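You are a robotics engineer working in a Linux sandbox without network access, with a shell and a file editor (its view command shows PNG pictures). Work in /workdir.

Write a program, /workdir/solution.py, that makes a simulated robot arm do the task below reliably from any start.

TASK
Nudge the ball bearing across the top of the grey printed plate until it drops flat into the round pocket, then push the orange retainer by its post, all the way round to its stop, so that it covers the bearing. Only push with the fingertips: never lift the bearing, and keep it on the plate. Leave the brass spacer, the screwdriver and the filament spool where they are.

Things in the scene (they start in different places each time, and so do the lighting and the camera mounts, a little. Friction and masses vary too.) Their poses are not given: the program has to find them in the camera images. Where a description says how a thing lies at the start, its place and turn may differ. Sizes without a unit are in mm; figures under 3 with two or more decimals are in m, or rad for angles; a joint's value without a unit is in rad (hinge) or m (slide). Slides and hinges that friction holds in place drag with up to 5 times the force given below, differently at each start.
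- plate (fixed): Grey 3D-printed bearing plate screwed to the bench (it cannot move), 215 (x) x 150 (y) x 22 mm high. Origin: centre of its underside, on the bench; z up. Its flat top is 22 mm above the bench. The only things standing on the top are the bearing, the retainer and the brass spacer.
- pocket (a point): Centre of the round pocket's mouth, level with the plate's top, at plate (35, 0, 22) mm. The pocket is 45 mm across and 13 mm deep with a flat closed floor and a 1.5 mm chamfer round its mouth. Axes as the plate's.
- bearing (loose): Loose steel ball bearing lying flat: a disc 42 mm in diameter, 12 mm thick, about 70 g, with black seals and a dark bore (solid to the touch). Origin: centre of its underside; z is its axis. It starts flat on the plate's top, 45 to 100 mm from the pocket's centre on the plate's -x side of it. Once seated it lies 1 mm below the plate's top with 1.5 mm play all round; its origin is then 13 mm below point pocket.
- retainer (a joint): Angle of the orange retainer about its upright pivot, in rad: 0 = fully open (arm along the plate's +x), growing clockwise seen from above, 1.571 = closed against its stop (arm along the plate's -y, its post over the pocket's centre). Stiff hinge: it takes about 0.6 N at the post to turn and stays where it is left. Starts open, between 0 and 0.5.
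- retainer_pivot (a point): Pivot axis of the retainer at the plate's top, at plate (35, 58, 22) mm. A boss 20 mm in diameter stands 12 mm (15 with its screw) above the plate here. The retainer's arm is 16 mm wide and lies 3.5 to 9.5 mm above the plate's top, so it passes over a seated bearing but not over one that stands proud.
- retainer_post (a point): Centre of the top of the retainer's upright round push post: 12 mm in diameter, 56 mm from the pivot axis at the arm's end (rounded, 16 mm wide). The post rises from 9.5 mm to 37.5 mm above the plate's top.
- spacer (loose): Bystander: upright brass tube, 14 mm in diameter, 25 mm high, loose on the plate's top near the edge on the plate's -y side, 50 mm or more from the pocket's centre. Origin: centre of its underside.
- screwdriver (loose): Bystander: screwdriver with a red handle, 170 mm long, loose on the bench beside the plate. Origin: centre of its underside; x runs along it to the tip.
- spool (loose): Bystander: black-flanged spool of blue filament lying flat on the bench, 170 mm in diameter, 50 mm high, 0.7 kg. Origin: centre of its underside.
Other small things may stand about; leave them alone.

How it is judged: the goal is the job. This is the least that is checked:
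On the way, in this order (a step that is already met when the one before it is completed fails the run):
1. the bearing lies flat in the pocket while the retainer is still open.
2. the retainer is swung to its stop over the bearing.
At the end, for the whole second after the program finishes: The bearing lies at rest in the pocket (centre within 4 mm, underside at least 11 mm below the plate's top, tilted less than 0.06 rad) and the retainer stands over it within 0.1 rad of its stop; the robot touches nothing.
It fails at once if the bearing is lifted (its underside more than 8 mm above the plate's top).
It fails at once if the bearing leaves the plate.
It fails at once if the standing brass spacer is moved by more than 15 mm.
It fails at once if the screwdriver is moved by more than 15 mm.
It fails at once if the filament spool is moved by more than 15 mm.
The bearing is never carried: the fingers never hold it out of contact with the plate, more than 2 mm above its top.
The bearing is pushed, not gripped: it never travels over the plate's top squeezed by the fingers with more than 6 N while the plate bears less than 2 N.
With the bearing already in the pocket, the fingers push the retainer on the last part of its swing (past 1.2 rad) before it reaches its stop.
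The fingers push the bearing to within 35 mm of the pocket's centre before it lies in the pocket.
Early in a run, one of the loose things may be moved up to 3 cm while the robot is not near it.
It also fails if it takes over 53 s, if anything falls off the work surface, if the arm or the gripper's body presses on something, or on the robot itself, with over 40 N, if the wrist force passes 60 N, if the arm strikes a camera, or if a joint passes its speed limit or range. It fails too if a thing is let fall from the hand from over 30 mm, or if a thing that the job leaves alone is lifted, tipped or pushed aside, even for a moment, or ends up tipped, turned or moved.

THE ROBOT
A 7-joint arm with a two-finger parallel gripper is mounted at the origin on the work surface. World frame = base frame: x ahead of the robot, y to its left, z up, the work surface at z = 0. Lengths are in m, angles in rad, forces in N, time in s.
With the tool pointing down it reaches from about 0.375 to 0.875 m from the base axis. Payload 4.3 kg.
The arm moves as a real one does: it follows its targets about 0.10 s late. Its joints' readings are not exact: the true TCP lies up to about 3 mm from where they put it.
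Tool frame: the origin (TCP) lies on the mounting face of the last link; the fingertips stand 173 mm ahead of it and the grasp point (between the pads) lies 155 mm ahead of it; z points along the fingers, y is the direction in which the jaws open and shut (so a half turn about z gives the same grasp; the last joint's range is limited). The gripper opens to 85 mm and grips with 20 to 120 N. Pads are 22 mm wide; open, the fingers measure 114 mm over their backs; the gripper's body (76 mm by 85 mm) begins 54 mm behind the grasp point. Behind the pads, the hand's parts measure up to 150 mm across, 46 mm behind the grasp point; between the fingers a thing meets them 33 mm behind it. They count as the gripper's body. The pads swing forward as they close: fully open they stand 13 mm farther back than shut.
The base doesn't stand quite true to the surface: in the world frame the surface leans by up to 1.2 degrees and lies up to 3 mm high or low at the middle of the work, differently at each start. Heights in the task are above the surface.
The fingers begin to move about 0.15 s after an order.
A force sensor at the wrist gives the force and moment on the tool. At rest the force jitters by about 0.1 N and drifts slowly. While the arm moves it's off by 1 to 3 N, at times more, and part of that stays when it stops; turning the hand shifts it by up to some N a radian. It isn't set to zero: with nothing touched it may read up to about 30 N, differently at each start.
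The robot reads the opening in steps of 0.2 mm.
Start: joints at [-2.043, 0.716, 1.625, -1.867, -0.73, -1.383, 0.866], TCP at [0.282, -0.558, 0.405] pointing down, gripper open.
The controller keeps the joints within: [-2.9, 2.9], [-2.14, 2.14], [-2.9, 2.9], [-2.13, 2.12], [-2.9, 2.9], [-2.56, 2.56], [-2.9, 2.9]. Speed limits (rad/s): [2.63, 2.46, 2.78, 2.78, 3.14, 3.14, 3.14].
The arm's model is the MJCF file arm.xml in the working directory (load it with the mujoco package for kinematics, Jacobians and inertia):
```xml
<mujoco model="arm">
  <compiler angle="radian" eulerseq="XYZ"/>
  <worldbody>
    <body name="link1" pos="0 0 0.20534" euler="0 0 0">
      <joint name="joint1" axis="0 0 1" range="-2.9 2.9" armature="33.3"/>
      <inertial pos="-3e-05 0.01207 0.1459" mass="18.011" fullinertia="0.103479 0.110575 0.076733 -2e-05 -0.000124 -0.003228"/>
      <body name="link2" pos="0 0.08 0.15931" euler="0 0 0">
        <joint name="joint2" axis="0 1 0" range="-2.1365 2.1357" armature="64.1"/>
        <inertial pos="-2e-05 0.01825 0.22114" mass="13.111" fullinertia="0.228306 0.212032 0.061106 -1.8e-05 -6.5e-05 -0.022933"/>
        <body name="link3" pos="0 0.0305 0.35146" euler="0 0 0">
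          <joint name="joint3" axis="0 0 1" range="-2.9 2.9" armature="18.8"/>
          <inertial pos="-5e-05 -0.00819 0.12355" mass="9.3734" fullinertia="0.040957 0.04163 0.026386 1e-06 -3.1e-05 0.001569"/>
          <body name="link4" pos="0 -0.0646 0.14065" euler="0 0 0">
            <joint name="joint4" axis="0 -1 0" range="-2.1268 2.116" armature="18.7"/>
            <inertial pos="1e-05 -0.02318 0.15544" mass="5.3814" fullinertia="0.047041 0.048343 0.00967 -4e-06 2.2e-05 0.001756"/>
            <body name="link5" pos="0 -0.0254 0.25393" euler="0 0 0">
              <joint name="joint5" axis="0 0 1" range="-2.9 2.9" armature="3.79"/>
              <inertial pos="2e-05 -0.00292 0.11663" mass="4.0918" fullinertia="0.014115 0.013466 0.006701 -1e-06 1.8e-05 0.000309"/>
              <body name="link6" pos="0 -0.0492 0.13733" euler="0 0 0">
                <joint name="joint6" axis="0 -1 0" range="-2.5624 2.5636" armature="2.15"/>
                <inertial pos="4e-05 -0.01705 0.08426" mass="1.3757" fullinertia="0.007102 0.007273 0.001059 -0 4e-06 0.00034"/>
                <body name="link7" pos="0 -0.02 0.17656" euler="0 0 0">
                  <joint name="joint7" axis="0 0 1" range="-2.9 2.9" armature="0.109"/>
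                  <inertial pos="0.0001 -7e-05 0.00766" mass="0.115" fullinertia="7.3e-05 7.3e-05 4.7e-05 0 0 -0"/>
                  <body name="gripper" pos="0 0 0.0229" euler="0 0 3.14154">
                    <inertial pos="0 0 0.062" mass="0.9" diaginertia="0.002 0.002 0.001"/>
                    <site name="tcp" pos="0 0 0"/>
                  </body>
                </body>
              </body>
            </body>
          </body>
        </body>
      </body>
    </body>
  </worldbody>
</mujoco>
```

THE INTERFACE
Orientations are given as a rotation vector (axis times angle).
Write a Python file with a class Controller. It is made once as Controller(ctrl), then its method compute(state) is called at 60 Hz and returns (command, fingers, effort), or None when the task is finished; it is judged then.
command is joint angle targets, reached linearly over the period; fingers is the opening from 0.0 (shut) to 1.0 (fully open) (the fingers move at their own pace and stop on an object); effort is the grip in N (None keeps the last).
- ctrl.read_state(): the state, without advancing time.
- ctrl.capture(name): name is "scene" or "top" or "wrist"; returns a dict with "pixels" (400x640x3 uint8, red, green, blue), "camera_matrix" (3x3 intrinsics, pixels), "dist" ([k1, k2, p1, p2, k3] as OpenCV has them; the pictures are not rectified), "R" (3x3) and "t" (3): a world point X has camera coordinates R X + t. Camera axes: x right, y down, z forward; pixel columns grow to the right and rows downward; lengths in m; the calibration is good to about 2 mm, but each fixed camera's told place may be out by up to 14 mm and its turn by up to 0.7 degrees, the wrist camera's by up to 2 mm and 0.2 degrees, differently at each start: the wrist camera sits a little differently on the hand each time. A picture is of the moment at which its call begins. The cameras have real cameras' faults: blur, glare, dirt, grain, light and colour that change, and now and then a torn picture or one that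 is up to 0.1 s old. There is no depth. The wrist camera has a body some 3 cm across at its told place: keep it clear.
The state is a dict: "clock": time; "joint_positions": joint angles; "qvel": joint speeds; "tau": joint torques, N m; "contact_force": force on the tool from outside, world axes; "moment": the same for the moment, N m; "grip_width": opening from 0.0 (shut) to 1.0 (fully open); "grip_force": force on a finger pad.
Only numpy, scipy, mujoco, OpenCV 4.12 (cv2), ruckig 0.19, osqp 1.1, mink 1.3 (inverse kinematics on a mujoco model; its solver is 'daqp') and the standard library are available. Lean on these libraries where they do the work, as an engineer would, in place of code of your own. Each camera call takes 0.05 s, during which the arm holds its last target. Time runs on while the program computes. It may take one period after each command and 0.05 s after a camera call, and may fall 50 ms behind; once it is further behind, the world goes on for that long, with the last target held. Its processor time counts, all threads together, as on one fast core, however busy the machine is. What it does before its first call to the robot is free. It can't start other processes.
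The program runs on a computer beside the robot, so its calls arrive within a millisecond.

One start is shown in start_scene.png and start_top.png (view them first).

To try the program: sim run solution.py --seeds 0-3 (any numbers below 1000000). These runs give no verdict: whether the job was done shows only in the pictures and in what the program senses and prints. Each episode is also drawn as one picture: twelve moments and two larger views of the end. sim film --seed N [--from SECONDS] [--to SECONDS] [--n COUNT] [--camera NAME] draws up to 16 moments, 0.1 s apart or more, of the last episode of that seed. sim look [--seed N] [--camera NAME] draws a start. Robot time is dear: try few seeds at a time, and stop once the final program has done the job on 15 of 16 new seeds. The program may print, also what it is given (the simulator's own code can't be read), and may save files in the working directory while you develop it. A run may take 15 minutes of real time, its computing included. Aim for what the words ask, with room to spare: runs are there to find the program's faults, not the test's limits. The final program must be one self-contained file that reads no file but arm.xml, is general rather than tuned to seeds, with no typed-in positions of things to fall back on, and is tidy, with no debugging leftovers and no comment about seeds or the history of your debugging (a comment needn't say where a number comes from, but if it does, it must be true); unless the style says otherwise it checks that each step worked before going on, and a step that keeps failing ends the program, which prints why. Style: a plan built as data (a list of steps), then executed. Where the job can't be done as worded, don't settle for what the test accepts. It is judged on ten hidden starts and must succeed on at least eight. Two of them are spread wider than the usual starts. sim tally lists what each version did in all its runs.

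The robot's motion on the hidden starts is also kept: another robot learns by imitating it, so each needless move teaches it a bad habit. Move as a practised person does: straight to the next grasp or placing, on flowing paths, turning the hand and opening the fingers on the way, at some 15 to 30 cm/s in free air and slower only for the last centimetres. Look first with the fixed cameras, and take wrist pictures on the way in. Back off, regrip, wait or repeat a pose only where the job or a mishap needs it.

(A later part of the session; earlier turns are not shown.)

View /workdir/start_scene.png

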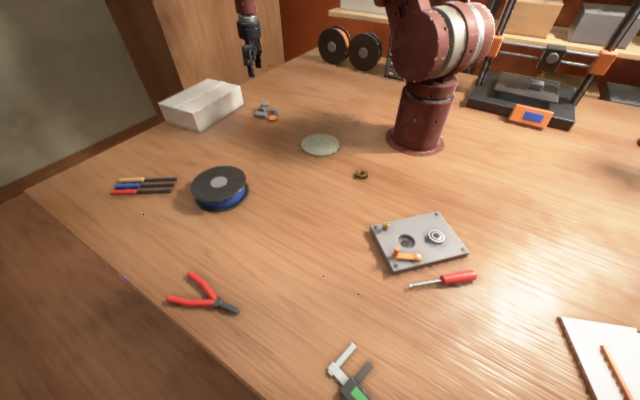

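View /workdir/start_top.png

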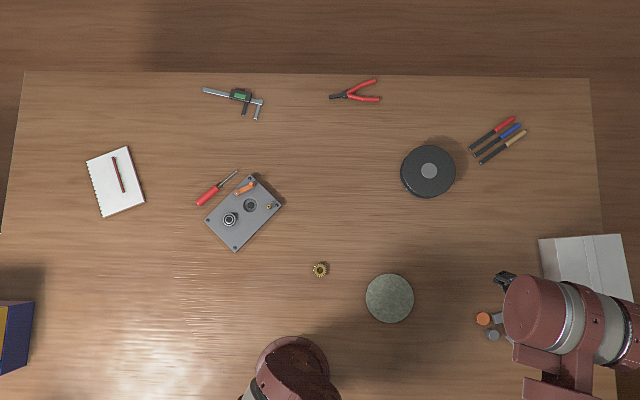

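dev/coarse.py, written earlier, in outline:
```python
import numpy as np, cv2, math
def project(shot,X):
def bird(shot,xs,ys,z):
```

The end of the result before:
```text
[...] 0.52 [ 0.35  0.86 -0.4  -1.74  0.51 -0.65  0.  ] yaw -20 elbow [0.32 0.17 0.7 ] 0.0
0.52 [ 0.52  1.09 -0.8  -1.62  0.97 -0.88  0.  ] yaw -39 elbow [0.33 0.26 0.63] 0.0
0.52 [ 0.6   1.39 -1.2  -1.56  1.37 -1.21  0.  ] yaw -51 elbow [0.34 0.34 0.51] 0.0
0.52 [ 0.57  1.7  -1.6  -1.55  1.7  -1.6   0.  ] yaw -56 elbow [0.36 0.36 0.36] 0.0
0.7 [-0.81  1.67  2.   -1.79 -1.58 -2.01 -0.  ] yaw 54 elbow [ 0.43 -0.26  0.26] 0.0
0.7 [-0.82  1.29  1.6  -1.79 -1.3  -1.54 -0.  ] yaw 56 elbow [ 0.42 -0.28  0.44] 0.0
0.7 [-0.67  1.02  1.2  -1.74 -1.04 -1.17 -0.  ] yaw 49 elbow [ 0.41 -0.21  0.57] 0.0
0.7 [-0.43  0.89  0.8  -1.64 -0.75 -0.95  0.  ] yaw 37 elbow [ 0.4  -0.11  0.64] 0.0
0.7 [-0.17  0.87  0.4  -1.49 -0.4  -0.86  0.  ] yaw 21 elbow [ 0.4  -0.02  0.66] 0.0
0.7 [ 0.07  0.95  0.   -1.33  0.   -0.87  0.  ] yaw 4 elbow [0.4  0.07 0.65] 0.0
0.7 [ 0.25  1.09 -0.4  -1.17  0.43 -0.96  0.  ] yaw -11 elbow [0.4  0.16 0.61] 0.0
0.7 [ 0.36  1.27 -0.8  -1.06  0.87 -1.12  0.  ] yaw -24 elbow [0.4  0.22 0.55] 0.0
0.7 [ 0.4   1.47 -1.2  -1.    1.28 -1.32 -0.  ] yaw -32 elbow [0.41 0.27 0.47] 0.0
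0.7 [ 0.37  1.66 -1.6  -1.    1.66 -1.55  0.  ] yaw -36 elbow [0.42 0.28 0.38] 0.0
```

```bash
cd /workdir; (sed '/^if __name__/,$d' dev/coarse.py; cat <<'E'
import mujoco,pickle,time
from scipy.optimize import least_squares
class Controller:
    def __init__(s,c):
        s.c=c; s.m=mujoco.MjModel.from_xml_path('arm.xml'); s.d=mujoco.MjData(s.m); s.g=s.run(); s.log=[]; s.shots=[]
    def fk(s,q):
        s.d.qpos[:]=q;mujoco.mj_kinematics(s.m,s.d);return s.d.site_xpos[0].copy(),s.d.site_xmat[0].reshape(3,3).copy()
    def ik(s,p,yaw,q3,q):
        def f(q):
            P,R=s.fk(q);return np.r_[P-p,R[:2,2],q[2]-q3,R[:2,0]-[np.cos(yaw),np.sin(yaw)]]
        return least_squares(f,q).x
    def go(s,q,T,w):
        q0=s.q.copy();n=int(T*60)
        for i in range(1,n+1):
            u=i/n;s.q=q0+(q-q0)*(10*u**3-15*u**4+6*u**5); yield s.q,w,40
    def run(s):
        top,sc=s.c.capture('top'),s.c.capture('scene')
        v,x,y,a=max(coarse(top),coarse(sc))
        s.q=s.c.read_state()['joint_positions'].copy()
        if a>2.9:a-=2*np.pi
        q3=-.7 if a<-2 else -.2
        q=np.array([.3,.8,q3,-1.8,.4,-.6,-a+q3]); e=np.array([np.cos(a),np.sin(a),0])
        for k,(dx,h,w) in enumerate([(-.02,.17,.25),(-.04,.11,.25),(-.05,.06,.25),(-.01,.06,0)]):
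            q=s.ik(np.array([x,y,.022+.173+h])+dx*e,a,q3,q)
            print(q.round(2))
            assert abs(q[6])<2.89 and q[3]>-2.12
            yield from s.go(q,3 if k==0 else .7,w)
            s.shots.append((s.c.read_state(),s.c.capture('wrist')))
            yield from s.go(q,.35,w)
            s.shots.append((s.c.read_state(),s.c.capture('wrist')))
        pickle.dump(dict(top=top,scene=sc,pose=(x,y,a),shots=s.shots,log=s.log,end=s.c.capture('scene')),open('/workdir/dev/p1_%d.pkl'%(time.time()*1000),'wb'))
    def compute(s,st):
        r=next(s.g,None)
        if r: s.log.append((st,r[0].copy()))
        return r
E
) > dev/probe1.py; sim run dev/probe1.py --seeds 0-5 | cut -c1-200
cat > dev/v1.py <<'E'
import pickle,glob,cv2,numpy as np
D=[pickle.load(open(f,'rb')) for f in sorted(glob.glob('dev/p1_*.pkl'))]
for k in (0,1):
  cv2.imwrite(f'dev/w{k}.png',np.vstack([np.hstack([d['shots'][i][1]['pixels'][...,::-1] for i in (1,3,7)]) for d in D[3*k:3*k+3]]))
E
python3 dev/v1.py
```

View /workdir/dev/w0.png

View /workdir/dev/w1.png

```text
seed 0: ran (8.4 s, 0.05 s of it while the program computed)
  peaks (forces smoothed over 0.04 s; joint_speed as a share of its limit): {'wrist_N': 1.0, 'joint_speed': 0.55}
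  printed:
    [ 0.26  0.9  -0.7  -1.28  0.58 -1.17  2.67]
    [ 0.25  1.   -0.7  -1.25  0.65 -1.11  2.64]
    [ 0.24  1.08 -0.7  -1.24  0.71 -1.06  2.61]
    [ 0.27  1.03 -0.7  -1.37  0.72 -1.    2.56]
seed 1: ran (8.4 s, 0.05 s of it while the program computed)
  peaks (forces smoothed over 0.04 s; joint_speed as a share of its limit): {'wrist_N': 1.05, 'joint_speed': 0.7}
  printed:
    [ 0.35  0.52 -0.2  -1.71  0.12 -0.92 -2.69]
    [ 0.33  0.63 -0.2  -1.71  0.16 -0.82 -2.74]
    [ 0.32  0.72 -0.2  -1.71  0.2  -0.73 -2.78]
    [ 0.36  0.68 -0.2  -1.81  0.2  -0.67 -2.75]
seed 2: ran (8.41 s, 0.06 s of it while the program computed)
  peaks (forces smoothed over 0.04 s; joint_speed as a share of its limit): {'wrist_N': 1.0, 'joint_speed': 0.64}
  printed:
    [ 0.62  0.77 -0.7  -1.53  0.54 -1.05  2.31]
    [ 0.61  0.88 -0.7  -1.51  0.64 -0.98  2.26]
    [ 0.61  0.98 -0.7  -1.51  0.73 -0.93  2.21]
    [ 0.6   0.94 -0.7  -1.61  0.74 -0.88  2.14]
seed 3: ran (8.4 s, 0.05 s of it while the program computed)
  peaks (forces smoothed over 0.04 s; joint_speed as a share of its limit): {'wrist_N': 1.39, 'joint_speed': 0.5}
  printed:
    [ 0.07  0.69 -0.2  -1.41  0.15 -1.06 -0.68]
    [ 0.05  0.73 -0.2  -1.51  0.17 -0.92 -0.72]
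    [ 0.05  0.79 -0.2  -1.56  0.2  -0.81 -0.76]
    [ 0.07  0.84 -0.2  -1.46  0.19 -0.87 -0.71]
seed 4: ran (8.4 s, 0.05 s of it while the program computed)
  peaks (forces smoothed over 0.04 s; joint_speed as a share of its limit): {'wrist_N': 1.01, 'joint_speed': 0.6}
  printed:
    [ 0.45  0.86 -0.7  -1.34  0.57 -1.14  2.31]
    [ 0.45  0.97 -0.7  -1.33  0.65 -1.08  2.28]
    [ 0.45  1.05 -0.7  -1.32  0.72 -1.02  2.25]
    [ 0.45  1.01 -0.7  -1.43  0.72 -0.97  2.18]
seed 5: ran (8.4 s, 0.05 s of it while the program computed)
  peaks (forces smoothed over 0.04 s; joint_speed as a share of its limit): {'wrist_N': 1.13, 'joint_speed': 0.6}
  printed:
    [ 0.48  0.75 -0.2  -1.3   0.15 -1.11  1.58]
    [ 0.51  0.81 -0.2  -1.35  0.17 -1.    1.59]
    [ 0.53  0.88 -0.2  -1.37  0.19 -0.91  1.59]
    [ 0.47  0.87 -0.2  -1.38  0.19 -0.91  1.53]
seed 0 drawn, picture: /workdir/pics/film_14_0.png
seed 1 drawn, picture: /workdir/pics/film_14_1.png
seed 2 drawn, picture: /workdir/pics/film_14_2.png
seed 3 drawn, picture: /workdir/pics/film_14_3.png
seed 4 drawn, picture: /workdir/pics/film_14_4.png
seed 5 drawn, picture: /workdir/pics/film_14_5.png
6 run
```

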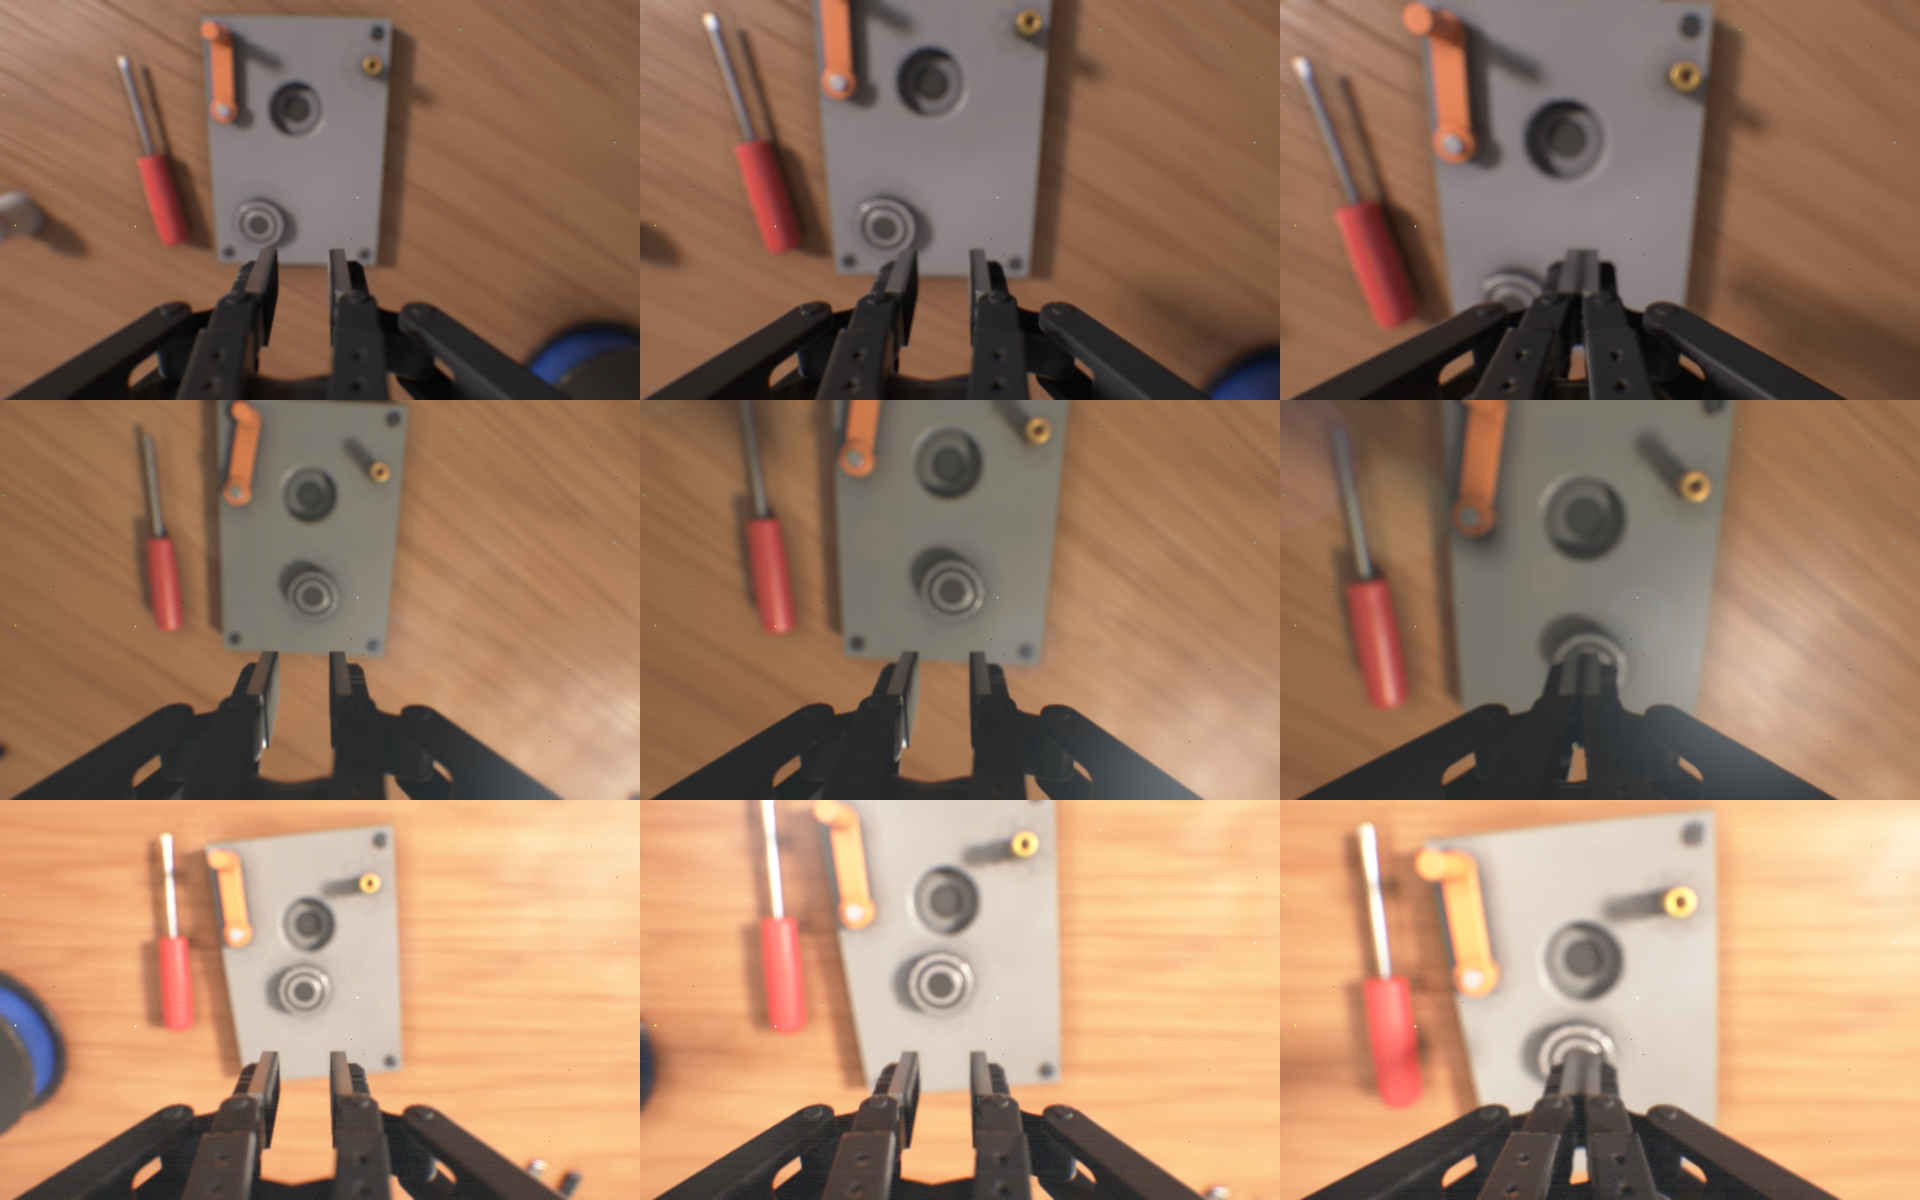

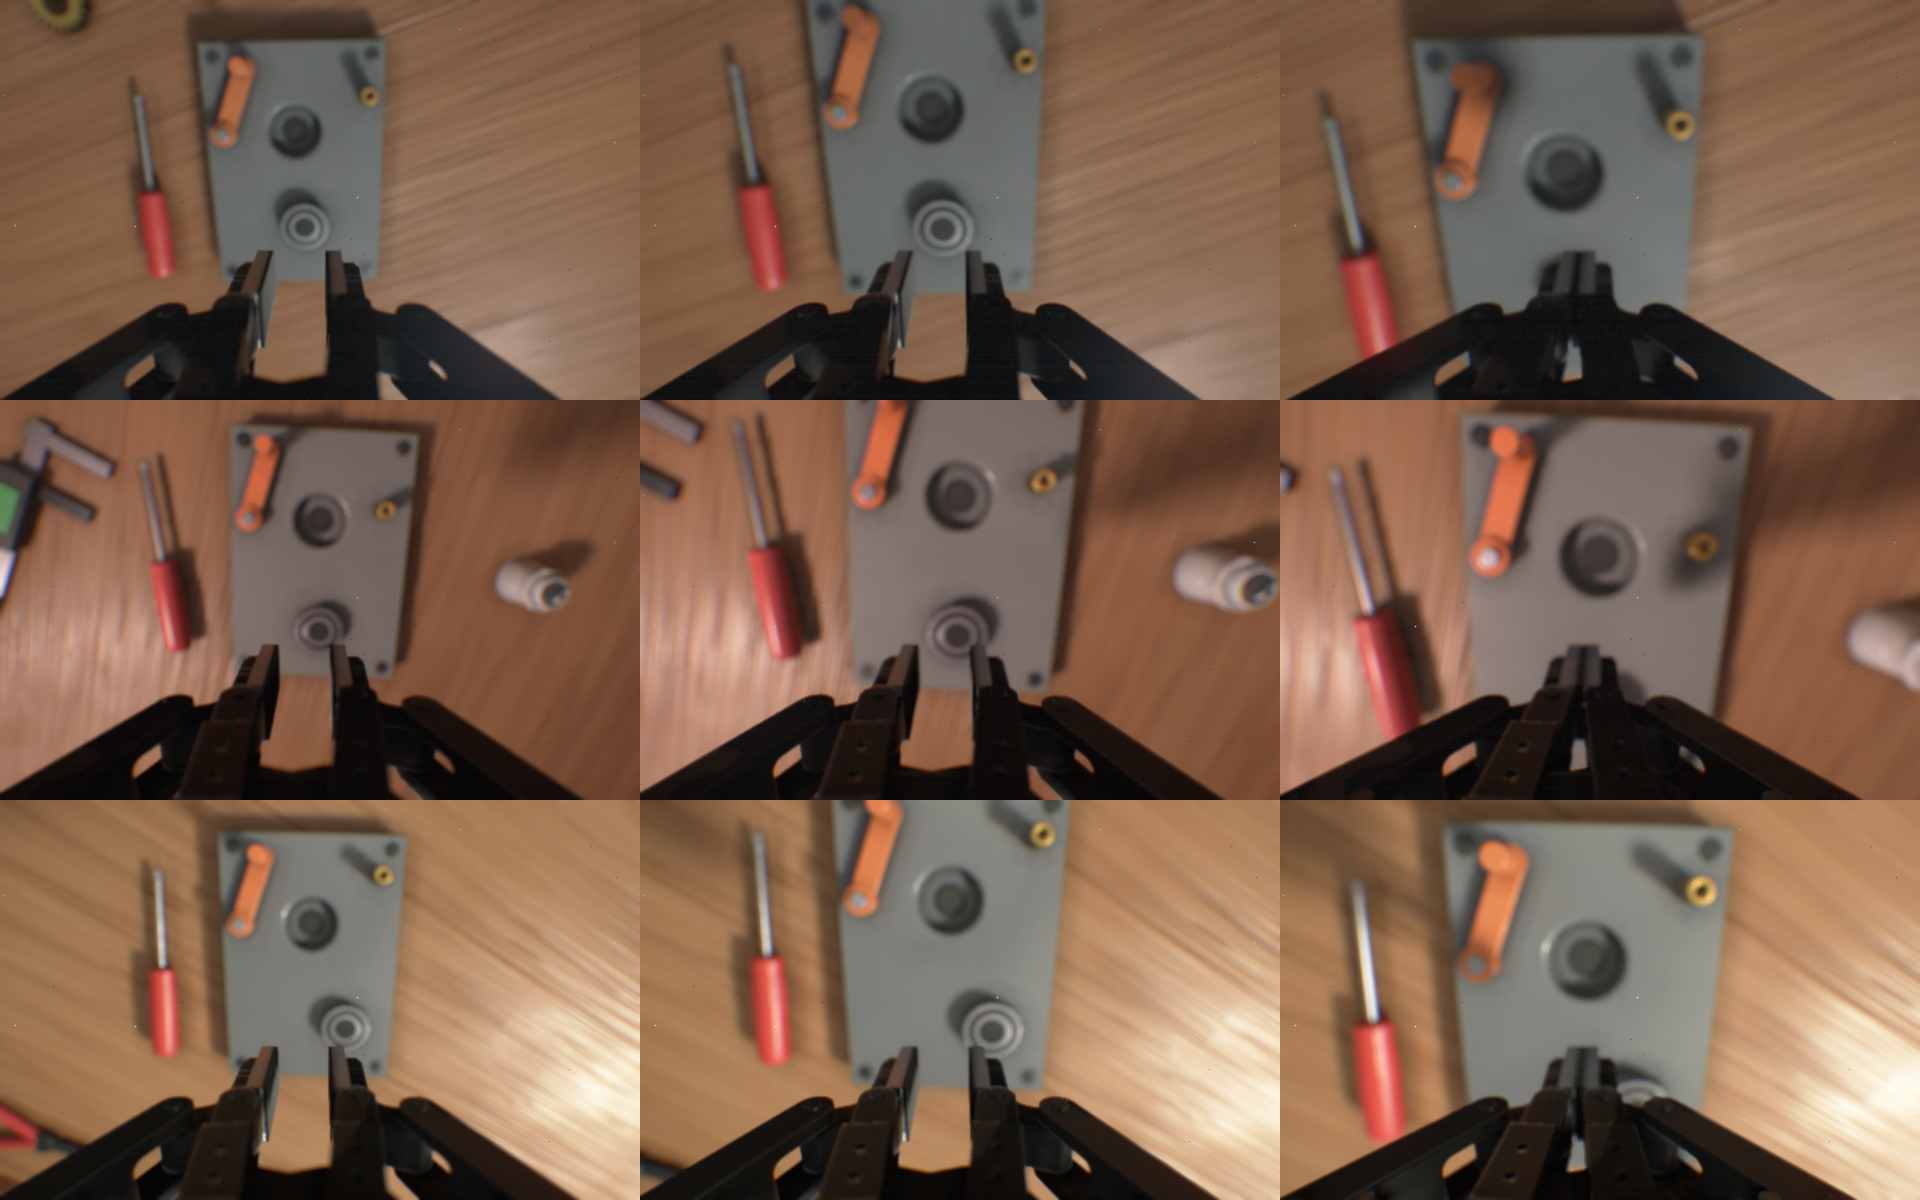

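```bash
cd /workdir; cat > dev/v2.py <<'E'
import pickle,glob,cv2,numpy as np,mujoco
np.set_printoptions(precision=2,suppress=True,linewidth=200)
D=[pickle.load(open(f,'rb')) for f in sorted(glob.glob('dev/p1_*.pkl'))]
m=mujoco.MjModel.from_xml_path('arm.xml');dd=mujoco.MjData(m)
def fk(q):
    dd.qpos[:]=q;mujoco.mj_kinematics(m,dd);return dd.site_xpos[0].copy(),dd.site_xmat[0].reshape(3,3).copy()
L=D[0]['log']
for st,q in L[150:330:3]:
    print(round(st['clock'],3),fk(q)[0]*1e3,(fk(st['joint_positions'])[0]-fk(q)[0])*1e3,st['contact_force'],round(st['grip_width'],3))
for d in D:
  for st,w in d['shots'][:2]:
    p,R=fk(st['joint_positions']);print(st['grip_width'],R.T@(-w['R'].T@w['t']-p)*1e3)
cv2.imwrite('dev/z.png',np.vstack([np.hstack([cv2.resize(D[k]['shots'][i][1]['pixels'][140:340,220:400,::-1],None,fx=3,fy=3,interpolation=cv2.INTER_CUBIC) for k in (0,2,4)]) for i in (5,7)]))
E
python3 dev/v2.py
```

View /workdir/dev/z.png

View /workdir/pics/film_14_1.png

```text
2.65 [617.76 -98.37 353.  ] [ -4.53 -11.26  -9.77] [ 4.93  0.58 -0.65] 0.25
2.7 [619.08 -93.66 356.01] [-3.85 -9.37 -8.74] [ 4.48  0.4  -0.6 ] 0.25
2.75 [620.15 -89.75 358.55] [-3.23 -7.51 -7.66] [4.42 0.12 0.3 ] 0.25
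2.8 [620.98 -86.6  360.61] [-2.68 -5.72 -6.58] [ 4.35 -0.47 -0.07] 0.25
2.85 [621.62 -84.17 362.21] [-2.18 -4.03 -5.54] [4.72 0.03 0.41] 0.25
2.9 [622.07 -82.4  363.4 ] [-1.71 -2.54 -4.53] [ 4.    0.15 -0.04] 0.25
2.95 [622.38 -81.19 364.2 ] [-1.24 -1.34 -3.56] [ 3.9   0.15 -0.16] 0.25
3.0 [622.56 -80.47 364.68] [-0.82 -0.47 -2.65] [ 3.88 -0.04  0.06] 0.25
3.05 [622.65 -80.12 364.92] [-0.5   0.06 -1.85] [ 4.08 -0.07  0.16] 0.25
3.1 [622.68 -80.01 364.99] [-0.29  0.24 -1.2 ] [ 3.84 -0.28  0.21] 0.25
3.15 [622.68 -80.   365.  ] [-0.19  0.1  -0.76] [ 4.23 -0.32  0.12] 0.25
3.25 [622.68 -80.   365.  ] [-0.15  0.04 -0.45] [ 4.28 -0.07  0.03] 0.25
3.3 [622.68 -80.   365.  ] [-0.14  0.04 -0.42] [ 4.22 -0.35  0.06] 0.25
3.35 [622.68 -80.   365.  ] [-0.13  0.05 -0.42] [ 4.16 -0.24  0.18] 0.25
3.4 [622.68 -80.   365.  ] [-0.12  0.06 -0.42] [ 4.25 -0.34 -0.08] 0.25
3.45 [622.68 -80.   365.  ] [-0.11  0.07 -0.43] [ 4.06 -0.43  0.12] 0.25
3.5 [622.68 -80.   365.  ] [-0.13 -0.01 -0.41] [ 4.03 -0.29  0.  ] 0.25
3.55 [622.68 -80.   364.99] [-0.18 -0.17 -0.35] [ 4.01 -0.2   0.47] 0.25
3.65 [622.58 -80.07 364.54] [-0.16 -0.37  0.19] [ 4.07 -0.49  0.11] 0.25
3.7 [622.2  -80.35 362.8 ] [ 0.23 -0.14  1.94] [ 3.83 -0.3  -0.04] 0.25
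3.75 [621.42 -80.9  359.35] [1.2  0.41 5.38] [3.67 0.13 0.01] 0.25
3.8 [620.2  -81.73 354.15] [ 3.09  1.23 10.55] [3.87 0.08 0.1 ] 0.25
3.85 [618.54 -82.82 347.48] [ 5.93  2.27 16.85] [ 4.   -0.4   0.94] 0.25
3.9 [616.5  -84.07 339.82] [ 8.51  3.43 22.12] [ 4.9  -0.1   1.74] 0.25
3.95 [614.21 -85.41 331.81] [ 9.85  4.57 24.69] [5.15 0.19 1.5 ] 0.25
4.0 [611.85 -86.71 324.08] [ 9.71  5.25 24.27] [ 4.79 -0.52  1.26] 0.25
4.05 [609.63 -87.88 317.24] [ 8.61  5.37 21.68] [ 3.87 -0.4   0.72] 0.25
4.1 [607.77 -88.82 311.77] [ 7.05  5.02 17.7 ] [ 3.99 -0.21  0.1 ] 0.25
4.15 [606.43 -89.48 307.95] [ 5.32  4.34 13.02] [ 4.35 -0.38 -0.88] 0.25
4.2 [605.65 -89.86 305.81] [3.55 3.47 8.19] [ 4.91 -0.19 -0.59] 0.25
4.25 [605.38 -89.99 305.06] [1.84 2.51 3.82] [ 3.91 -0.29 -0.65] 0.25
4.3 [605.36 -90.   305.  ] [0.56 1.65 0.76] [ 3.99 -0.23 -0.35] 0.25
4.4 [605.36 -90.   305.  ] [ 0.04  0.68 -0.45] [ 4.08 -0.33  0.65] 0.25
4.45 [605.36 -90.   305.  ] [ 0.02  0.51 -0.46] [ 3.86 -0.4   0.38] 0.25
4.5 [605.36 -90.   305.  ] [ 0.    0.43 -0.45] [ 3.73 -0.32  0.24] 0.25
4.55 [605.36 -90.   305.  ] [-0.    0.39 -0.45] [ 3.88 -0.25  0.39] 0.25
4.6 [605.36 -90.   305.  ] [-0.01  0.35 -0.46] [ 3.95 -0.52  0.45] 0.25
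4.65 [605.36 -90.   305.  ] [-0.02  0.29 -0.45] [ 3.85 -0.18  0.44] 0.25
4.7 [605.36 -90.   304.99] [-0.03  0.24 -0.45] [3.8  0.02 0.7 ] 0.25
4.8 [605.31 -90.03 304.62] [ 0.    0.16 -0.08] [ 3.75 -0.31  0.18] 0.25
4.85 [605.13 -90.16 303.19] [0.23 0.23 1.35] [3.59 0.   0.09] 0.25
4.9 [604.77 -90.42 300.35] [0.83 0.38 4.19] [ 3.4 -0.1  0.2] 0.25
4.95 [604.18 -90.82 296.06] [1.9  0.63 8.46] [ 3.28 -0.05  0.38] 0.25
5.0 [603.37 -91.35 290.54] [ 3.29  0.97 13.34] [ 3.94 -0.2   0.39] 0.25
5.05 [602.37 -91.96 284.19] [ 4.43  1.29 17.3 ] [ 4.6  -0.33  0.8 ] 0.25
5.1 [601.23 -92.63 277.51] [ 4.96  1.51 19.28] [ 4.48 -0.7   1.07] 0.25
5.15 [600.04 -93.29 271.06] [ 4.72  1.56 18.93] [ 4.57 -0.13  0.81] 0.25
5.2 [598.91 -93.89 265.32] [ 3.8   1.45 16.47] [ 3.95 -0.41  0.17] 0.25
5.25 [597.95 -94.38 260.71] [ 2.47  1.19 12.48] [ 4.27 -1.04  0.17] 0.25
5.3 [597.25 -94.73 257.49] [1.02 0.81 7.75] [ 4.17 -0.29 -0.89] 0.25
5.35 [596.85 -94.92 255.69] [-0.27  0.39  3.08] [ 4.4  -0.08 -0.51] 0.25
5.4 [596.71 -94.99 255.05] [-1.18 -0.   -0.74] [ 3.88 -0.16 -0.4 ] 0.25
5.45 [596.7 -95.  255. ] [-1.55 -0.27 -2.95] [ 4.12 -0.23 -0.29] 0.25
5.55 [596.7 -95.  255. ] [-1.33 -0.35 -3.16] [ 4.37 -0.47  0.01] 0.25
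5.6 [596.7 -95.  255. ] [-1.25 -0.35 -2.79] [ 4.2  -0.38  0.18] 0.25
5.65 [596.7 -95.  255. ] [-1.15 -0.35 -2.23] [ 4.46 -0.12  0.26] 0.25
5.7 [596.7 -95.  255. ] [-1.03 -0.34 -1.59] [4.05 0.04 0.16] 0.25
5.75 [596.7 -95.  255. ] [-0.92 -0.34 -1.02] [ 4.43 -0.02  0.43] 0.25
5.8 [596.7 -95.  255. ] [-0.84 -0.34 -0.58] [ 4.36 -0.21  0.13] 0.25
5.85 [596.7 -95.  255. ] [-0.8  -0.34 -0.32] [ 4.36 -0.03  0.08] 0.25
0.24985948477751754 [73.15  6.6  30.81]
0.24985948477751754 [73.3   6.43 30.87]
0.24985948477751754 [73.15  6.61 30.81]
0.24985948477751754 [73.15  6.6  30.81]
0.24985948477751754 [73.15  6.6  30.81]
0.24985948477751754 [73.15  6.6  30.81]
0.24985948477751754 [73.15  6.6  30.81]
0.24985948477751754 [73.15  6.6  30.81]
0.24985948477751754 [73.15  6.61 30.81]
0.24985948477751754 [73.15  6.61 30.81]
0.24985948477751754 [73.15  6.6  30.81]
0.24985948477751754 [73.15  6.6  30.81]
```

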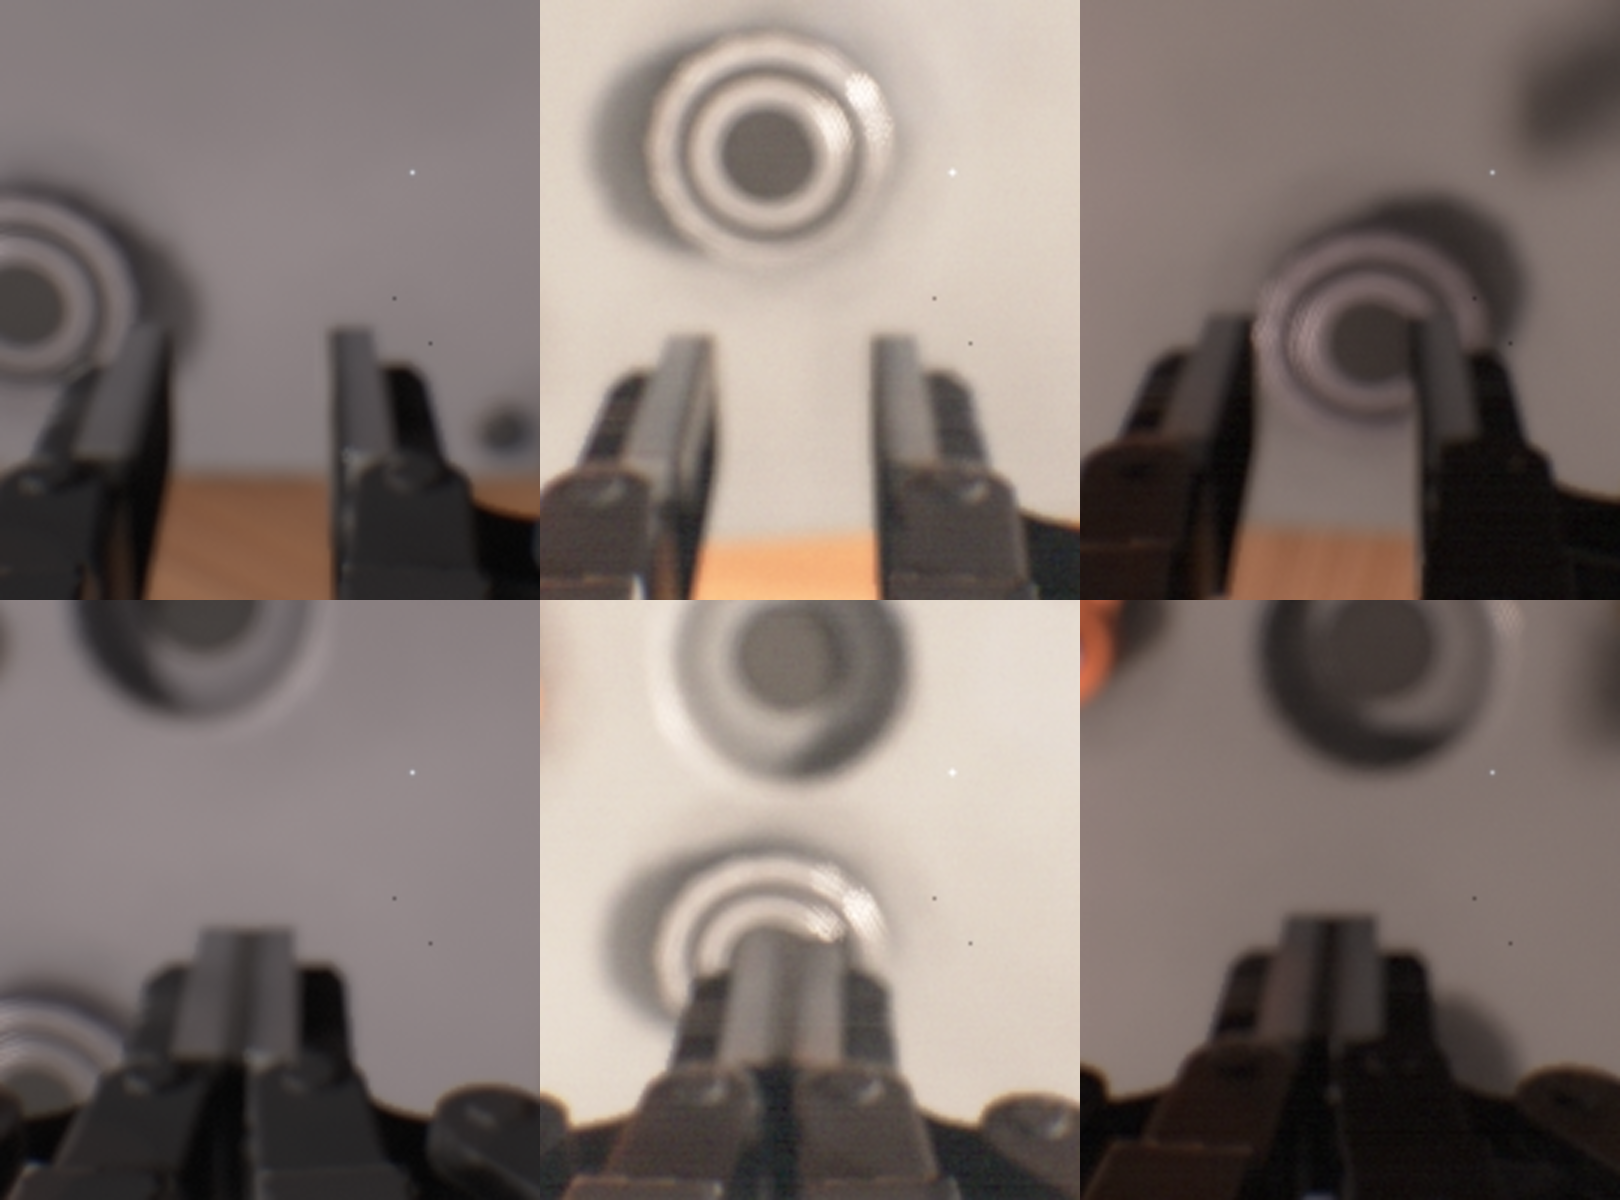

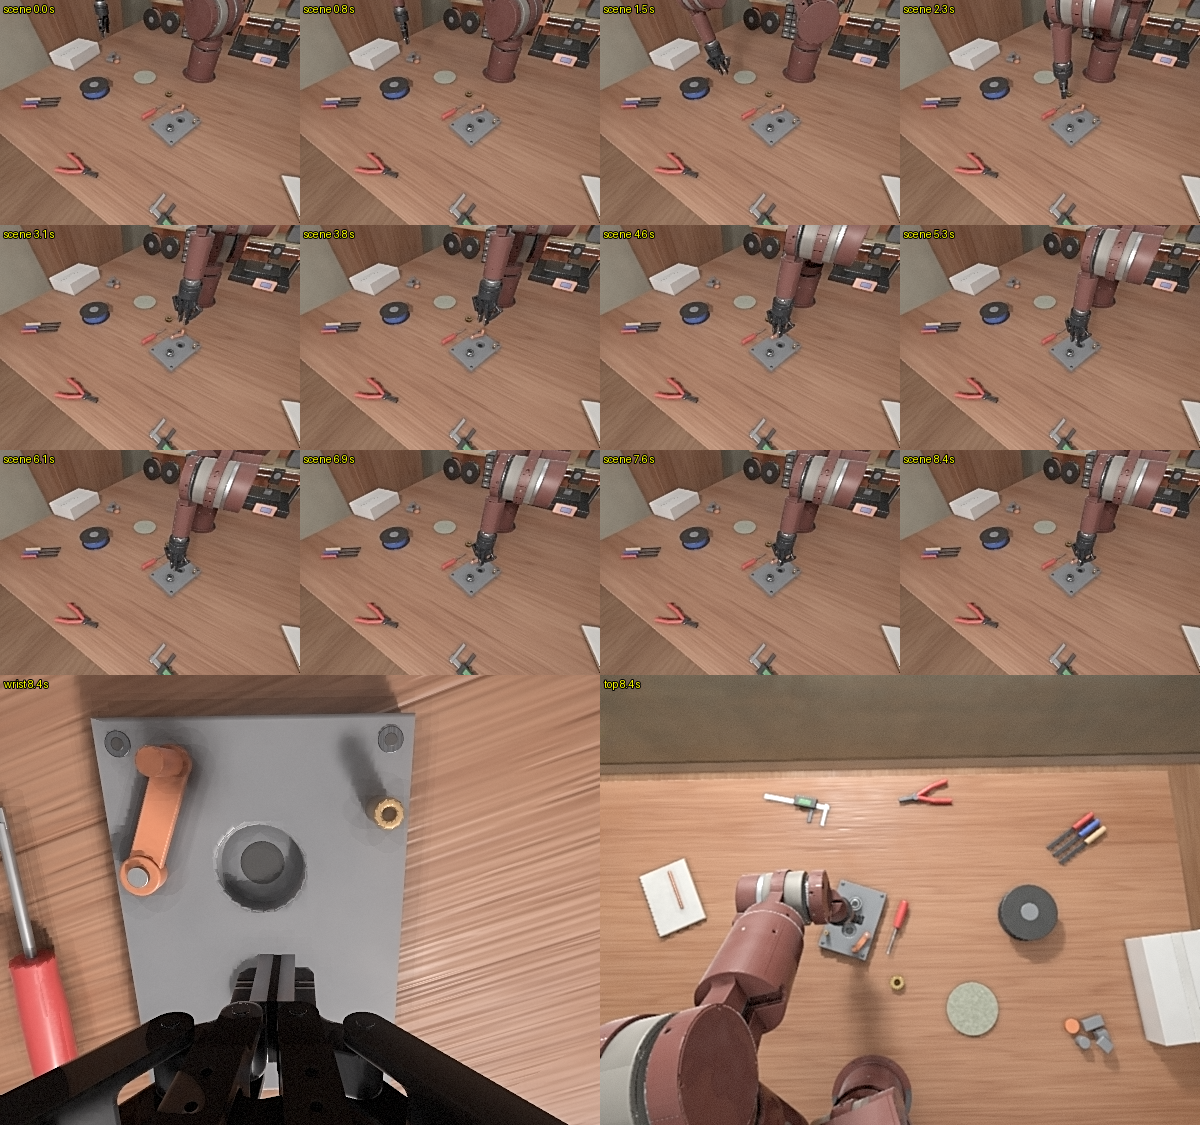

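```bash
cd /workdir; cat > dev/fit0.py <<'E'
import sys;sys.path.insert(0,'dev')
from coarse import *
import pickle,glob
from scipy.optimize import least_squares
from scipy.spatial.transform import Rotation as Ro
np.set_printoptions(precision=2,suppress=True,linewidth=200)
def W(p,X): return X@Ro.from_euler('zyx',p[3:6]).as_matrix().T+p[:3]
def samp(sh,X):
    uv=project(sh,X).astype(np.float32)
    ok=(uv[...,0]>2)&(uv[...,0]<637)&(uv[...,1]>2)&(uv[...,1]<np.where(abs(uv[...,0]-303)<75,240,295))
    return cv2.remap(sh['f'],uv,None,cv2.INTER_LINEAR),ok
def fit(sh,p):
    sh['f']=cv2.GaussianBlur(sh['pixels'].astype(np.float32),(0,0),1)
    for reach in (.03,.012,.005,.005):
        cam=Ro.from_euler('zyx',p[3:6]).inv().apply(-sh['R'].T@sh['t']-p[:3])
        P=[];N=[]
        for n,h,l in (((1,0),.1075,.07),((-1,0),.1075,.07),((0,1),.075,.1),((0,-1),.075,.1)):
            n=np.array([*n,0.]);t=np.array([-n[1],n[0],0]);z=-.022 if cam@n>h else 0
            for s in np.arange(-l,l,.005):P.append(n*h+t*s+[0,0,z]);N.append(n)
        P=np.array(P);N=np.array(N);o=np.linspace(-reach,reach,41)
        c,ok=samp(sh,W(p,P[:,None]+o[None,:,None]*N[:,None]))
        inner,_=samp(sh,W(p,np.stack(np.meshgrid(np.linspace(-.03,.06,9),np.linspace(-.04,.04,9),[0]),-1)[:,:,0]))
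        k=np.median(inner[...,0]/inner[...,2])
        w=c[...,0]-k*c[...,2]
        g=cv2.GaussianBlur(np.gradient(w,axis=1),(0,0),sigmaX=2,sigmaY=.01)*ok
        i=g[:,1:-1].argmax(1)+1;r=np.arange(len(i))
        a,b,cc=g[r,i-1],g[r,i],g[r,i+1]
        off=o[i]+(o[1]-o[0])*np.clip(.5*(a-cc)/(a-2*b+cc-1e-6),-1,1)
        good=ok[r,np.clip(i-4,0,40)]&ok[r,np.clip(i+4,0,40)]&ok[:,20]&(b>.25*np.percentile(b,75))
        P,N,off=P[good],N[good],off[good]
        uv=project(sh,W(p,P+off[:,None]*N));T=np.cross(N,[0,0,1])
        t=project(sh,W(p,P+.001*T))-project(sh,W(p,P));nn=t[:,::-1]*[1,-1];nn/=np.linalg.norm(nn,axis=1)[:,None]
        p0=p.copy()
        f=lambda p:np.r_[((project(sh,W(p,P))-uv)*nn).sum(1),p[4:]/.01,(p[2]-.022)/.01,(p[:2]-p0[:2])/.02]
        s=least_squares(f,p,loss='cauchy',f_scale=max(.7,reach*150),x_scale=[.001]*3+[.01]*3);p=s.x
    return p,np.median(abs(s.fun)),good.sum()
D=[pickle.load(open(f,'rb')) for f in sorted(glob.glob('dev/p1_*.pkl'))]
rows=[]
for d in D:
    p=np.array([*d['pose'][:2],.022,d['pose'][2],0,0]);ims=[]
    for st,sh in d['shots']:
        p,r,n=fit(sh,p);print(p[:3]*1e3,np.degrees(p[3:]),round(r,2),n)
    p,_,_=fit(d['shots'][1][1],p)
    for z in (0,.012):
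        X=np.stack(np.broadcast_arrays(np.arange(-.12,.12,.0005)[None],np.arange(.085,-.085,-.0005)[:,None],z),-1)
        ims.append(samp(d['shots'][1][1],W(p,X))[0][...,::-1])
    rows.append(ims[0]);print()
cv2.imwrite('dev/o.png',np.vstack([np.hstack(rows[:3]),np.hstack(rows[3:])]))
E
python3 dev/fit0.py
```

View /workdir/dev/o.png

```text
[633.96 -57.29  24.67] [29.08 -0.57  0.15] 0.1 103
[633.93 -57.29  24.71] [29.07 -0.64  0.17] 0.1 103
[636.17 -56.5   23.98] [29.13 -0.5  -0.09] 0.13 79
[636.18 -56.57  24.11] [29.13 -0.58 -0.11] 0.12 79
[636.3  -56.98  23.13] [29.13 -0.85  0.19] 0.2 70
[638.26 -55.88  23.38] [29.12 -0.93  0.1 ] 0.15 65
[643.01 -53.02  23.72] [29.08 -0.66  0.12] 0.16 66
[646.46 -51.07  23.72] [29.08 -0.65  0.12] 0.18 67

[520.35  44.14  50.33] [-147.4     0.16    0.04] 0.17 86
[501.99  32.44  50.14] [-147.42   -0.02    0.01] 0.15 74
[509.66  43.86  22.82] [-147.69   -0.22    1.6 ] 0.14 77
[509.42  44.27  22.68] [-147.63   -0.49    0.53] 0.14 73
[509.42  44.27  22.  ] [-147.63   -0.      0.  ] 0.0 0
[509.42  44.27  22.  ] [-147.63   -0.      0.  ] 0.0 0
[512.29  40.03  36.57] [-147.54   -0.47    0.15] 0.21 61
[473.09  17.24  22.  ] [-154.09   -0.      0.  ] 0.0 0

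[605.3  -95.37  25.53] [-174.4     0.18   -0.37] 0.16 106
[605.36 -95.34  25.4 ] [-174.39    0.38   -0.43] 0.15 106
[625.06 -87.65   5.8 ] [-180.15  -20.77    0.  ] 0.27 61
[636.06 -86.9    7.36] [-180.33  -21.49    0.  ] 0.24 62
[630.23 -89.02  15.71] [-181.82  -21.28   -0.  ] 0.33 56
[632.25 -88.74  15.52] [-181.03  -19.39   -0.  ] 0.29 58
[643.27 -90.42  23.28] [-182.25  -24.39   -0.  ] 0.24 42
[642.67 -91.33  25.76] [-182.55  -25.25    0.  ] 0.22 44

[516.07  51.03  23.73] [160.93   1.21   0.02] 0.21 106
[516.02  51.02  23.38] [160.83   1.42  -0.01] 0.22 102
[518.66  50.65  24.54] [160.95   1.25   0.05] 0.28 81
[519.44  50.35  24.89] [160.9    0.66   0.07] 0.26 80
[519.83  50.33  24.72] [160.87   0.81   0.06] 0.28 65
[519.4   50.46  24.57] [160.91   0.46   0.07] 0.3 67
[515.83  51.21  24.66] [160.75   0.11  -0.07] 0.4 86
[515.94  51.24  24.44] [160.64   0.16  -0.29] 0.5 86

[622.82 177.24  42.53] [-75.28  -3.92  14.06] 0.33 98
[622.45 177.59  43.35] [-75.35  -4.29  13.7 ] 0.38 98
[627.84 178.7   25.74] [-77.56   0.04   1.23] 0.28 78
[627.74 179.34  25.66] [-77.59   0.03   1.05] 0.24 83
[635.73 133.84  22.  ] [-75.64   0.    -0.  ] 0.0 0
[635.73 133.84  22.  ] [-75.64   0.    -0.  ] 0.0 0
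[639.05 130.51  24.03] [-77.63   0.03   1.02] 0.34 63
[640.73 122.05  22.  ] [-77.1   0.   -0. ] 0.0 0

[595.07   4.05  23.55] [-151.36    0.37   -0.36] 0.1 105
[595.02   4.07  23.59] [-151.36    0.34   -0.46] 0.11 105
[595.59   4.09  23.99] [-151.35    0.52   -0.13] 0.11 79
[592.43   2.31  24.36] [-151.38    0.64    0.06] 0.13 83
[592.44   2.5   23.44] [-151.42    0.21   -0.1 ] 0.16 66
[592.19   2.42  23.41] [-151.5     0.06   -0.04] 0.15 68
[595.     3.57  23.71] [-151.5    -0.12    0.18] 0.22 89
[594.94   3.6   23.73] [-151.49   -0.22    0.11] 0.22 89

/workdir/dev/fit0.py:23: RuntimeWarning: invalid value encountered in divide
  k=np.median(inner[...,0]/inner[...,2])
[ WARN:0@7.874] global loadsave.cpp:1063 imwrite_ Unsupported depth image for selected encoder is fallbacked to CV_8U.
```

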